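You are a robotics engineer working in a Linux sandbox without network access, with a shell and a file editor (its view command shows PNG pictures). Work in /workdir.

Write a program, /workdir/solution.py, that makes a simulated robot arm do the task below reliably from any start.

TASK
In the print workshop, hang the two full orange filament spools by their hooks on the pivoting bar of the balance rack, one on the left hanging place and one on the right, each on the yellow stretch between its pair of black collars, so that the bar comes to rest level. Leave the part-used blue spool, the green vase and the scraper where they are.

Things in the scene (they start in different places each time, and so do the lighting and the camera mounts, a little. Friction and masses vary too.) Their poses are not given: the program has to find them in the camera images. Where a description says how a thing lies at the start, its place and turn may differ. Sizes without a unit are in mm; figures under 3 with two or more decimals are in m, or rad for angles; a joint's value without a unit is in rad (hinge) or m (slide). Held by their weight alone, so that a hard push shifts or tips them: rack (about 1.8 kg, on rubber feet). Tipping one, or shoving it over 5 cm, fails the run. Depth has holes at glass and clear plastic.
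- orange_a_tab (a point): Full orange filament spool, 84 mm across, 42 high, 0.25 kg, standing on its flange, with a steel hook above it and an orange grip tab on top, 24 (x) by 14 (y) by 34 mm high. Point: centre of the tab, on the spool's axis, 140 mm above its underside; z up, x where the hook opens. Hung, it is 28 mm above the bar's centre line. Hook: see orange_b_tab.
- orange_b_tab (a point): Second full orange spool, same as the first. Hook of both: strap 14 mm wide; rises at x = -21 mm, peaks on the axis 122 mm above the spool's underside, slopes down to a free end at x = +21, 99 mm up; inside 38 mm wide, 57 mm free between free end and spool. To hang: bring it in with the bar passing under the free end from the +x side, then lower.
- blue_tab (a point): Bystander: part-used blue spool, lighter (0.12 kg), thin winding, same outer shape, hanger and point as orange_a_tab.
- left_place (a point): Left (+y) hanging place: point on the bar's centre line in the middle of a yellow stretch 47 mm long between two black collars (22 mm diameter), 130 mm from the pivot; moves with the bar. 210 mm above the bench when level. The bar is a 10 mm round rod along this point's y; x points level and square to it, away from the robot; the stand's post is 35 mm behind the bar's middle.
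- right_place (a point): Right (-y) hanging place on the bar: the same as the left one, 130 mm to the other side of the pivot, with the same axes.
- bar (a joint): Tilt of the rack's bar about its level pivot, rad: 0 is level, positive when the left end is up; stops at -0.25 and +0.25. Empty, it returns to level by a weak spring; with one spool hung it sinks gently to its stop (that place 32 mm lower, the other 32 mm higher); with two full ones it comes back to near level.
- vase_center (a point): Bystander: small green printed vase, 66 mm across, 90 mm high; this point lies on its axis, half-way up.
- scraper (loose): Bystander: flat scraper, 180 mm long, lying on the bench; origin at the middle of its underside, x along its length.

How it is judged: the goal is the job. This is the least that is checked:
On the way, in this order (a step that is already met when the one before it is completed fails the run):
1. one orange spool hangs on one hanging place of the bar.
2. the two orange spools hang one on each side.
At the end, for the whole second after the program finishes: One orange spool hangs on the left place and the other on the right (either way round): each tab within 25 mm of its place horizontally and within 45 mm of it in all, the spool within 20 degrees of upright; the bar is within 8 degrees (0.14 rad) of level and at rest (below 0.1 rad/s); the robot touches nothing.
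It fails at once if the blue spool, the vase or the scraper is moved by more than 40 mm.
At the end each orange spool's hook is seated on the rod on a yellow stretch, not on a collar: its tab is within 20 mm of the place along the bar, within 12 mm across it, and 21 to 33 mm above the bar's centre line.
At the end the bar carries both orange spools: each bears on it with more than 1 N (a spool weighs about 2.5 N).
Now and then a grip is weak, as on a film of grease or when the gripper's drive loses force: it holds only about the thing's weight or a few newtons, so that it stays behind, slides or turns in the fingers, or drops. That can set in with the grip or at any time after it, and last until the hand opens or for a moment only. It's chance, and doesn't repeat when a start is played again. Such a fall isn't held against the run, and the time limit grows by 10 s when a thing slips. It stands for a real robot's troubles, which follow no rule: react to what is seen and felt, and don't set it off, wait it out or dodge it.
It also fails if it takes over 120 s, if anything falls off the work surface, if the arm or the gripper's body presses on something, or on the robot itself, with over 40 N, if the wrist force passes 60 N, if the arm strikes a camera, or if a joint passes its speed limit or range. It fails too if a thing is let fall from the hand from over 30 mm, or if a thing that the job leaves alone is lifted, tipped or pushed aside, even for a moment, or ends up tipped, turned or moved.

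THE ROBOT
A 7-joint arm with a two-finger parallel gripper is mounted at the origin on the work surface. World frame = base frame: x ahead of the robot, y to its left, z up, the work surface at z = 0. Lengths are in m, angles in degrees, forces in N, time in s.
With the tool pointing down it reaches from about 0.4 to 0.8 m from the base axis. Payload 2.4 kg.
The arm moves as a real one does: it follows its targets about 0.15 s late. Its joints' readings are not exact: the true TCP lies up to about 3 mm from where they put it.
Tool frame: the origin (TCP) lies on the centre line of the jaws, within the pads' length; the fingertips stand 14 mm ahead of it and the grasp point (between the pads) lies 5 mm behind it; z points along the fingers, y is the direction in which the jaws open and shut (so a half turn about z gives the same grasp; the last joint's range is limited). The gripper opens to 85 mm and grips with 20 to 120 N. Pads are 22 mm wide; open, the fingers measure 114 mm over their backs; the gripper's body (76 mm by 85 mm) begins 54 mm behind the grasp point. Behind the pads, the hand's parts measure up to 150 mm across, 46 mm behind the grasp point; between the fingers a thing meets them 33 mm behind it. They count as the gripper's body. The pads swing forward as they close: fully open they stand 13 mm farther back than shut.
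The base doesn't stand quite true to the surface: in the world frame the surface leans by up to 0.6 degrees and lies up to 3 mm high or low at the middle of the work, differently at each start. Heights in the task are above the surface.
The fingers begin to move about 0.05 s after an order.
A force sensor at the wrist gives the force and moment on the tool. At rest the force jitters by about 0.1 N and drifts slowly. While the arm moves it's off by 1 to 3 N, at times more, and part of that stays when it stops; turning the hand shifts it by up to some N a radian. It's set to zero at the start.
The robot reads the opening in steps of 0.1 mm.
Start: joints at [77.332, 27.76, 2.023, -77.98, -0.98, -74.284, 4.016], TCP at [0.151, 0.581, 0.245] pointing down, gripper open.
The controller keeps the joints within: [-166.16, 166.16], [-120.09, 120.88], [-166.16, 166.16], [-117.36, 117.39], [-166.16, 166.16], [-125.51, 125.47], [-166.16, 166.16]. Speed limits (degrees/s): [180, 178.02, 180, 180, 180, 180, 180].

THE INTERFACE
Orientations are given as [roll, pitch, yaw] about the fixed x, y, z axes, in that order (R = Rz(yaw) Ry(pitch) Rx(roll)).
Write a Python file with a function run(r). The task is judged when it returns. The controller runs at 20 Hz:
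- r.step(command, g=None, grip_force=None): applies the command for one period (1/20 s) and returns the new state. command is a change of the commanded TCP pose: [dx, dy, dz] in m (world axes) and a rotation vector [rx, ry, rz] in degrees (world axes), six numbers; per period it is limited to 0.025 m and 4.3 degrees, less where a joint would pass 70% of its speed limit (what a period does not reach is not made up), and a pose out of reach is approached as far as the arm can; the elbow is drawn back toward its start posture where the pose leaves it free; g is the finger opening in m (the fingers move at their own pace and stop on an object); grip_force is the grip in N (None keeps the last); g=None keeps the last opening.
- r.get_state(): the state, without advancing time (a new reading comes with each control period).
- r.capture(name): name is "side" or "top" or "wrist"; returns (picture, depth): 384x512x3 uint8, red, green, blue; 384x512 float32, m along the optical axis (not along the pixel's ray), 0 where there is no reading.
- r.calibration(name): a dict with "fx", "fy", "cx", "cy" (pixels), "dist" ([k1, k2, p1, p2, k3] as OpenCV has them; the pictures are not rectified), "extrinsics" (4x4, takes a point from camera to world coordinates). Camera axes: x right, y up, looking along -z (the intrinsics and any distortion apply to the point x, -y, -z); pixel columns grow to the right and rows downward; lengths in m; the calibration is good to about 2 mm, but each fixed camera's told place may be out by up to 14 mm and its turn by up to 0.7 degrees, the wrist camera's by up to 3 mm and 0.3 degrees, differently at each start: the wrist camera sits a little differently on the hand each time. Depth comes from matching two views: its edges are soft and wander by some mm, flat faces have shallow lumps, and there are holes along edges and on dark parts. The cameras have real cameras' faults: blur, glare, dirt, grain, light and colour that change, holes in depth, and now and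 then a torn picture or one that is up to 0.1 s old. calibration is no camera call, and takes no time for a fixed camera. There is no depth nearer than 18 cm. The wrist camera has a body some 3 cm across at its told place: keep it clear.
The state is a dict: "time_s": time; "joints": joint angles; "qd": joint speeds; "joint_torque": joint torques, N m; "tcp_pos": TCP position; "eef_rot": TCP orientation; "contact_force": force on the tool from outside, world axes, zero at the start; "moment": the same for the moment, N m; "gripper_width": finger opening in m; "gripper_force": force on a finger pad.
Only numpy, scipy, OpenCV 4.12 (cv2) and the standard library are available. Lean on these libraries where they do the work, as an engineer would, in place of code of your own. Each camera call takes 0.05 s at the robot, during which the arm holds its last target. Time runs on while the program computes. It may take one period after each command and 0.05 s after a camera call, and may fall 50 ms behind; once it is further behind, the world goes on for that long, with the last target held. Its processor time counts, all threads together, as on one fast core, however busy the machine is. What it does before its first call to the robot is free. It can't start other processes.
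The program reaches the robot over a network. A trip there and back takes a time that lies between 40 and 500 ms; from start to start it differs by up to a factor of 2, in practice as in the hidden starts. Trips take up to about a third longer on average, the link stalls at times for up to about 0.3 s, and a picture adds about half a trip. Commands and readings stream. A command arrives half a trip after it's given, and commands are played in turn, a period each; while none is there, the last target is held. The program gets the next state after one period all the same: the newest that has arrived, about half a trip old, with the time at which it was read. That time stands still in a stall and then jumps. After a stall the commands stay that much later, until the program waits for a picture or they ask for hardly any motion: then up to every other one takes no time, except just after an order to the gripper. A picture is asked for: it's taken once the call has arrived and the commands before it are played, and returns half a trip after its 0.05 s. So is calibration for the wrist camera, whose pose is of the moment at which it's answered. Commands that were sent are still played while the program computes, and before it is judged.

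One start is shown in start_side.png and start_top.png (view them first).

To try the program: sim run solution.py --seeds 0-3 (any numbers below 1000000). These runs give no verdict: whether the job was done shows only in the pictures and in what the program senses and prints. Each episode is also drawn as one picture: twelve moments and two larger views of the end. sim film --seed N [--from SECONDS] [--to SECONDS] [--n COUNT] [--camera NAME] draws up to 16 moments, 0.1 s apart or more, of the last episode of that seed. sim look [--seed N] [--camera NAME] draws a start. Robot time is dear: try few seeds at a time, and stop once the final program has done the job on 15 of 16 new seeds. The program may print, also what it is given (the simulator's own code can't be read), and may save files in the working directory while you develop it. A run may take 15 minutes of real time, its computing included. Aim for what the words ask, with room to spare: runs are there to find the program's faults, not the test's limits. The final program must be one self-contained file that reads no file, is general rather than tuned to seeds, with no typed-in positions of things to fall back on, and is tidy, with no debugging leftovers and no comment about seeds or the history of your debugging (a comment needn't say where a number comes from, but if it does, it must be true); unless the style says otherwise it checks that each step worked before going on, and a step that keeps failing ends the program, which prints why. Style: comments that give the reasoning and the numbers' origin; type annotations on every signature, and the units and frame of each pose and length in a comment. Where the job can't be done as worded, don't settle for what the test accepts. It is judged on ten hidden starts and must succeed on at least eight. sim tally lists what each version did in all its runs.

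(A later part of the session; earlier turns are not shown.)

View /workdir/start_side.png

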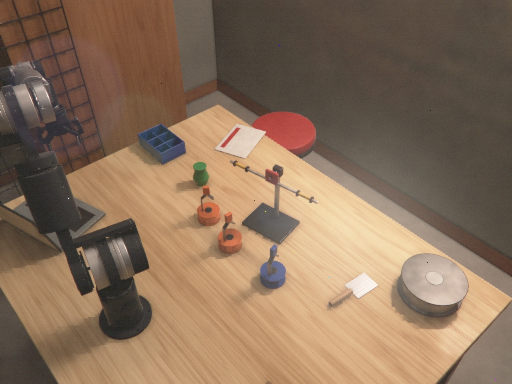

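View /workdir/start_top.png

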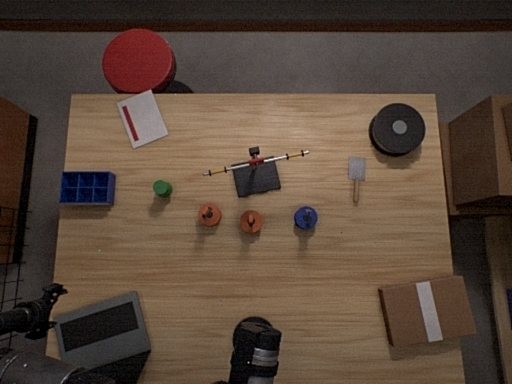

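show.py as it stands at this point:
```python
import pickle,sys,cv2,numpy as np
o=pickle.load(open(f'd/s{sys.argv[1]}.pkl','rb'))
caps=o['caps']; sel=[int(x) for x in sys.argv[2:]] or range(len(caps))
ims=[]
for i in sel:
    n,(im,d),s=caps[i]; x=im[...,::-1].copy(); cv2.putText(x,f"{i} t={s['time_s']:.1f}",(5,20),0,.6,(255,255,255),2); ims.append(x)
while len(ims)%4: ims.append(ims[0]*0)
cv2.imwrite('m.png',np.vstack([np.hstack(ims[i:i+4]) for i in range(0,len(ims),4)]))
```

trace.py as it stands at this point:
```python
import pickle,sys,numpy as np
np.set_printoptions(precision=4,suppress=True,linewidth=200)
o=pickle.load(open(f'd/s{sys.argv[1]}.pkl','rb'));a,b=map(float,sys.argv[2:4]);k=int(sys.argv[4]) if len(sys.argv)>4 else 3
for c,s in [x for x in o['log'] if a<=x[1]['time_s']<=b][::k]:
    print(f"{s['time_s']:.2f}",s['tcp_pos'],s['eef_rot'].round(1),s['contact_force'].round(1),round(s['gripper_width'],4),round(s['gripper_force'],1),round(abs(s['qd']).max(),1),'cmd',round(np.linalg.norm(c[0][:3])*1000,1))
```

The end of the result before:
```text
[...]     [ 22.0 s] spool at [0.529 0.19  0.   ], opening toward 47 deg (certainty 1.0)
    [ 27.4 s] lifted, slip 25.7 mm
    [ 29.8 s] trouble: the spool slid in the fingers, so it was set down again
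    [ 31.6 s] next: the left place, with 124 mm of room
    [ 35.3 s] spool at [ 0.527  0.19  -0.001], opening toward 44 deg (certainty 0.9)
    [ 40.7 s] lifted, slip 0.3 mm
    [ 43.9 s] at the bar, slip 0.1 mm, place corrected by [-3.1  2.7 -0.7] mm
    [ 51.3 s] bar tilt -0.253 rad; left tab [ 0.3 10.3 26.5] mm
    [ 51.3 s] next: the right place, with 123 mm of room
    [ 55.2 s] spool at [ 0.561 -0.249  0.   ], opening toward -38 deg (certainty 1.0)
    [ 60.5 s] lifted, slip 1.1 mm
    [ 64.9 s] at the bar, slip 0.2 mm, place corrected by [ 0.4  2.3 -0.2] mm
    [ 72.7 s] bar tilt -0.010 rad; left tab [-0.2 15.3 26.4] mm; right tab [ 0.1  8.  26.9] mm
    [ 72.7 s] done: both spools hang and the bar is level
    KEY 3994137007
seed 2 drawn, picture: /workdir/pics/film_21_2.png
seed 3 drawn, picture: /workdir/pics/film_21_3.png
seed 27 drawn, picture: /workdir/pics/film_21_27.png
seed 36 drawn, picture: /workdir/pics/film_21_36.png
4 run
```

```bash
cd /workdir; python3 show.py 36 2 3 4 5 6 7 8 9 10 11 12 13; python3 trace.py 36 11.8 16.5 3;  python3 trace.py 36 25 28 3
```

View /workdir/m.png

View /workdir/pics/film_21_27.png

```text
11.80 [0.5285 0.1906 0.1693] [180.    0.  -41.3] [-1.3  1.7  0.4] 0.048 0.0 9.3 cmd 1.8
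11.95 [0.5285 0.1905 0.158 ] [180.    0.  -41.3] [-1.7  1.6 -0.2] 0.048 0.0 9.1 cmd 0.2
12.11 [0.5284 0.1905 0.1479] [180.    0.  -41.3] [-1.3  1.5 -0.9] 0.048 0.0 6.1 cmd 0.0
12.26 [0.5284 0.1905 0.1428] [180.    0.  -41.3] [-1.3  1.4 -0.6] 0.048 0.0 2.2 cmd 0.0
12.39 [0.5286 0.1905 0.1418] [180.   -0.  -41.3] [-1.7  1.4 -0. ] 0.048 0.0 0.8 cmd 0.0
12.55 [0.5286 0.1905 0.1414] [180.   -0.  -41.3] [-1.5  1.3  0.1] 0.048 0.0 0.7 cmd 0.0
12.70 [0.5286 0.1905 0.1411] [180.    0.  -41.3] [-1.6  1.4 -0.1] 0.0434 0.0 0.7 cmd 0.0
12.85 [0.5287 0.1905 0.1411] [180.   -0.  -41.2] [-0.6  2.5  7.7] 0.0231 61.1 1.5 cmd 0.0
13.00 [0.5286 0.1905 0.1412] [180.    0.  -41.3] [-1.5  1.4  2.4] 0.0231 60.3 0.6 cmd 0.0
13.15 [0.5285 0.1903 0.1411] [179.9   0.  -41.3] [-1.   1.2  0.7] 0.0238 9.4 0.7 cmd 1.6
13.27 [0.5284 0.1904 0.1411] [179.9   0.  -41.3] [-1.2  1.  -0.3] 0.024 6.3 0.5 cmd 3.2
13.43 [0.5284 0.1905 0.1414] [180.    0.  -41.3] [-1.5  0.8 -0.6] 0.024 6.2 0.8 cmd 2.5
13.61 [0.5277 0.1904 0.1446] [179.9   0.1 -41.3] [-1.3  1.6 -1.1] 0.024 4.4 5.3 cmd 0.9
13.74 [0.5281 0.1905 0.1522] [180.    0.  -41.2] [-1.4  1.6 -0.9] 0.0238 6.1 7.7 cmd 0.0
13.90 [0.5287 0.1906 0.1617] [-179.9   -0.   -41.2] [-1.6  1.4 -0.7] 0.0238 6.2 5.1 cmd 0.0
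14.06 [0.5288 0.1907 0.1659] [-179.9   -0.   -41.2] [-1.3  1.5 -0.5] 0.0237 6.2 1.6 cmd 0.0
14.70 [0.5287 0.1906 0.1665] [-180.    -0.   -41.3] [-0.9  1.6 -0.6] 0.0237 6.2 0.1 cmd 0.0
14.88 [0.5287 0.1906 0.1666] [-180.    -0.   -41.3] [-0.9  1.6 -0.5] 0.0237 6.2 0.1 cmd 0.0
15.02 [0.5287 0.1906 0.1666] [-180.    -0.   -41.2] [-0.9  1.5 -0.7] 0.0237 6.2 0.3 cmd 0.0
15.15 [0.5288 0.1907 0.1667] [-180.    -0.   -41.3] [-1.   1.7 -0.6] 0.0237 6.2 0.4 cmd 0.0
15.31 [0.5289 0.1907 0.1668] [-180.    -0.   -41.3] [-1.2  1.3 -0.1] 0.0262 0.0 0.4 cmd 0.0
15.47 [0.529  0.1905 0.1669] [-180.    -0.   -41.3] [-1.   1.3 -0.1] 0.0474 0.0 0.4 cmd 0.0
15.61 [0.5287 0.1905 0.1666] [-180.    -0.   -41.3] [-1.4  1.3 -0.2] 0.0477 0.0 0.3 cmd 2.1
15.76 [0.5286 0.1905 0.1665] [180.   -0.  -41.3] [-1.3  1.3 -0.1] 0.0477 0.0 0.3 cmd 4.3
15.92 [0.5275 0.19   0.1679] [179.8   0.1 -41.3] [-1.5  1.5 -0.5] 0.0477 0.0 4.3 cmd 5.0
16.07 [0.5277 0.1901 0.176 ] [179.9   0.1 -41.3] [-0.8  1.4 -1. ] 0.0477 0.0 9.4 cmd 2.9
16.21 [0.5284 0.1904 0.1893] [180.    0.  -41.3] [-1.7  0.7  0.1] 0.0477 0.0 11.8 cmd 0.7
16.37 [0.5288 0.1906 0.2031] [-179.9   -0.   -41.2] [-1.5  0.5  0.6] 0.0477 0.0 8.3 cmd 5.0
25.02 [0.5286 0.19   0.1481] [179.9  -0.  -43.2] [-1.1  1.5  0.1] 0.048 0.0 5.9 cmd 0.0
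25.18 [0.5285 0.1905 0.1431] [180.   -0.  -43.2] [-1.8  1.8 -0.3] 0.048 0.0 1.9 cmd 0.0
25.35 [0.5287 0.1909 0.1423] [-180.    -0.   -43.2] [-1.4  1.4 -0.1] 0.048 0.0 0.4 cmd 0.0
25.50 [0.5287 0.1907 0.1422] [-180.     0.   -43.2] [-1.4  1.4 -0.2] 0.048 0.0 0.3 cmd 0.0
25.64 [0.5287 0.1906 0.1421] [-180.     0.   -43.2] [-1.5  1.4 -0.4] 0.0422 0.0 0.3 cmd 0.0
25.80 [0.5289 0.1905 0.1422] [-180.     0.   -43.2] [-0.4  2.8 11.8] 0.0229 61.3 0.3 cmd 0.0
25.95 [0.5289 0.1906 0.1422] [-180.     0.   -43.2] [-0.8  2.1 10.8] 0.0229 61.1 0.3 cmd 0.0
26.07 [0.5288 0.1903 0.142 ] [180.    0.  -43.2] [-1.2  0.9  1. ] 0.0237 19.7 0.3 cmd 1.6
26.24 [0.5288 0.1903 0.1419] [180.    0.  -43.2] [-1.4  1.   1.2] 0.0237 17.0 0.4 cmd 3.2
26.39 [0.5285 0.1902 0.142 ] [179.9   0.  -43.2] [-1.   0.9 -0.7] 0.0237 16.6 2.3 cmd 2.5
26.53 [0.5273 0.1901 0.1459] [179.8   0.1 -43.2] [-1.2  1.4 -1.6] 0.0237 14.5 6.3 cmd 0.9
26.70 [0.5284 0.1902 0.1573] [179.9   0.  -43.2] [-1.4  1.1 -0.7] 0.0235 15.0 6.9 cmd 0.0
26.86 [0.5288 0.1904 0.1648] [-180.    -0.   -43.2] [-2.1  1.3 -1.3] 0.0232 16.8 3.5 cmd 0.0
26.99 [0.5288 0.1904 0.1667] [-180.    -0.   -43.2] [-1.7  1.1 -1. ] 0.0232 16.8 0.6 cmd 0.0
27.59 [0.5287 0.1904 0.167 ] [180.    0.  -43.2] [-1.4  1.6 -1.1] 0.0232 16.8 0.2 cmd 0.0
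27.64 [0.5287 0.1904 0.167 ] [180.    0.  -43.2] [-1.3  1.6 -1.2] 0.0232 16.8 0.1 cmd 0.0
27.89 [0.5288 0.1904 0.1671] [180.   -0.  -43.2] [-1.3  1.6 -1. ] 0.0232 16.8 0.5 cmd 0.0
28.00 [0.5287 0.1904 0.1671] [180.   -0.  -43.2] [-1.3  1.6 -1.2] 0.0232 16.8 0.1 cmd 0.0
```

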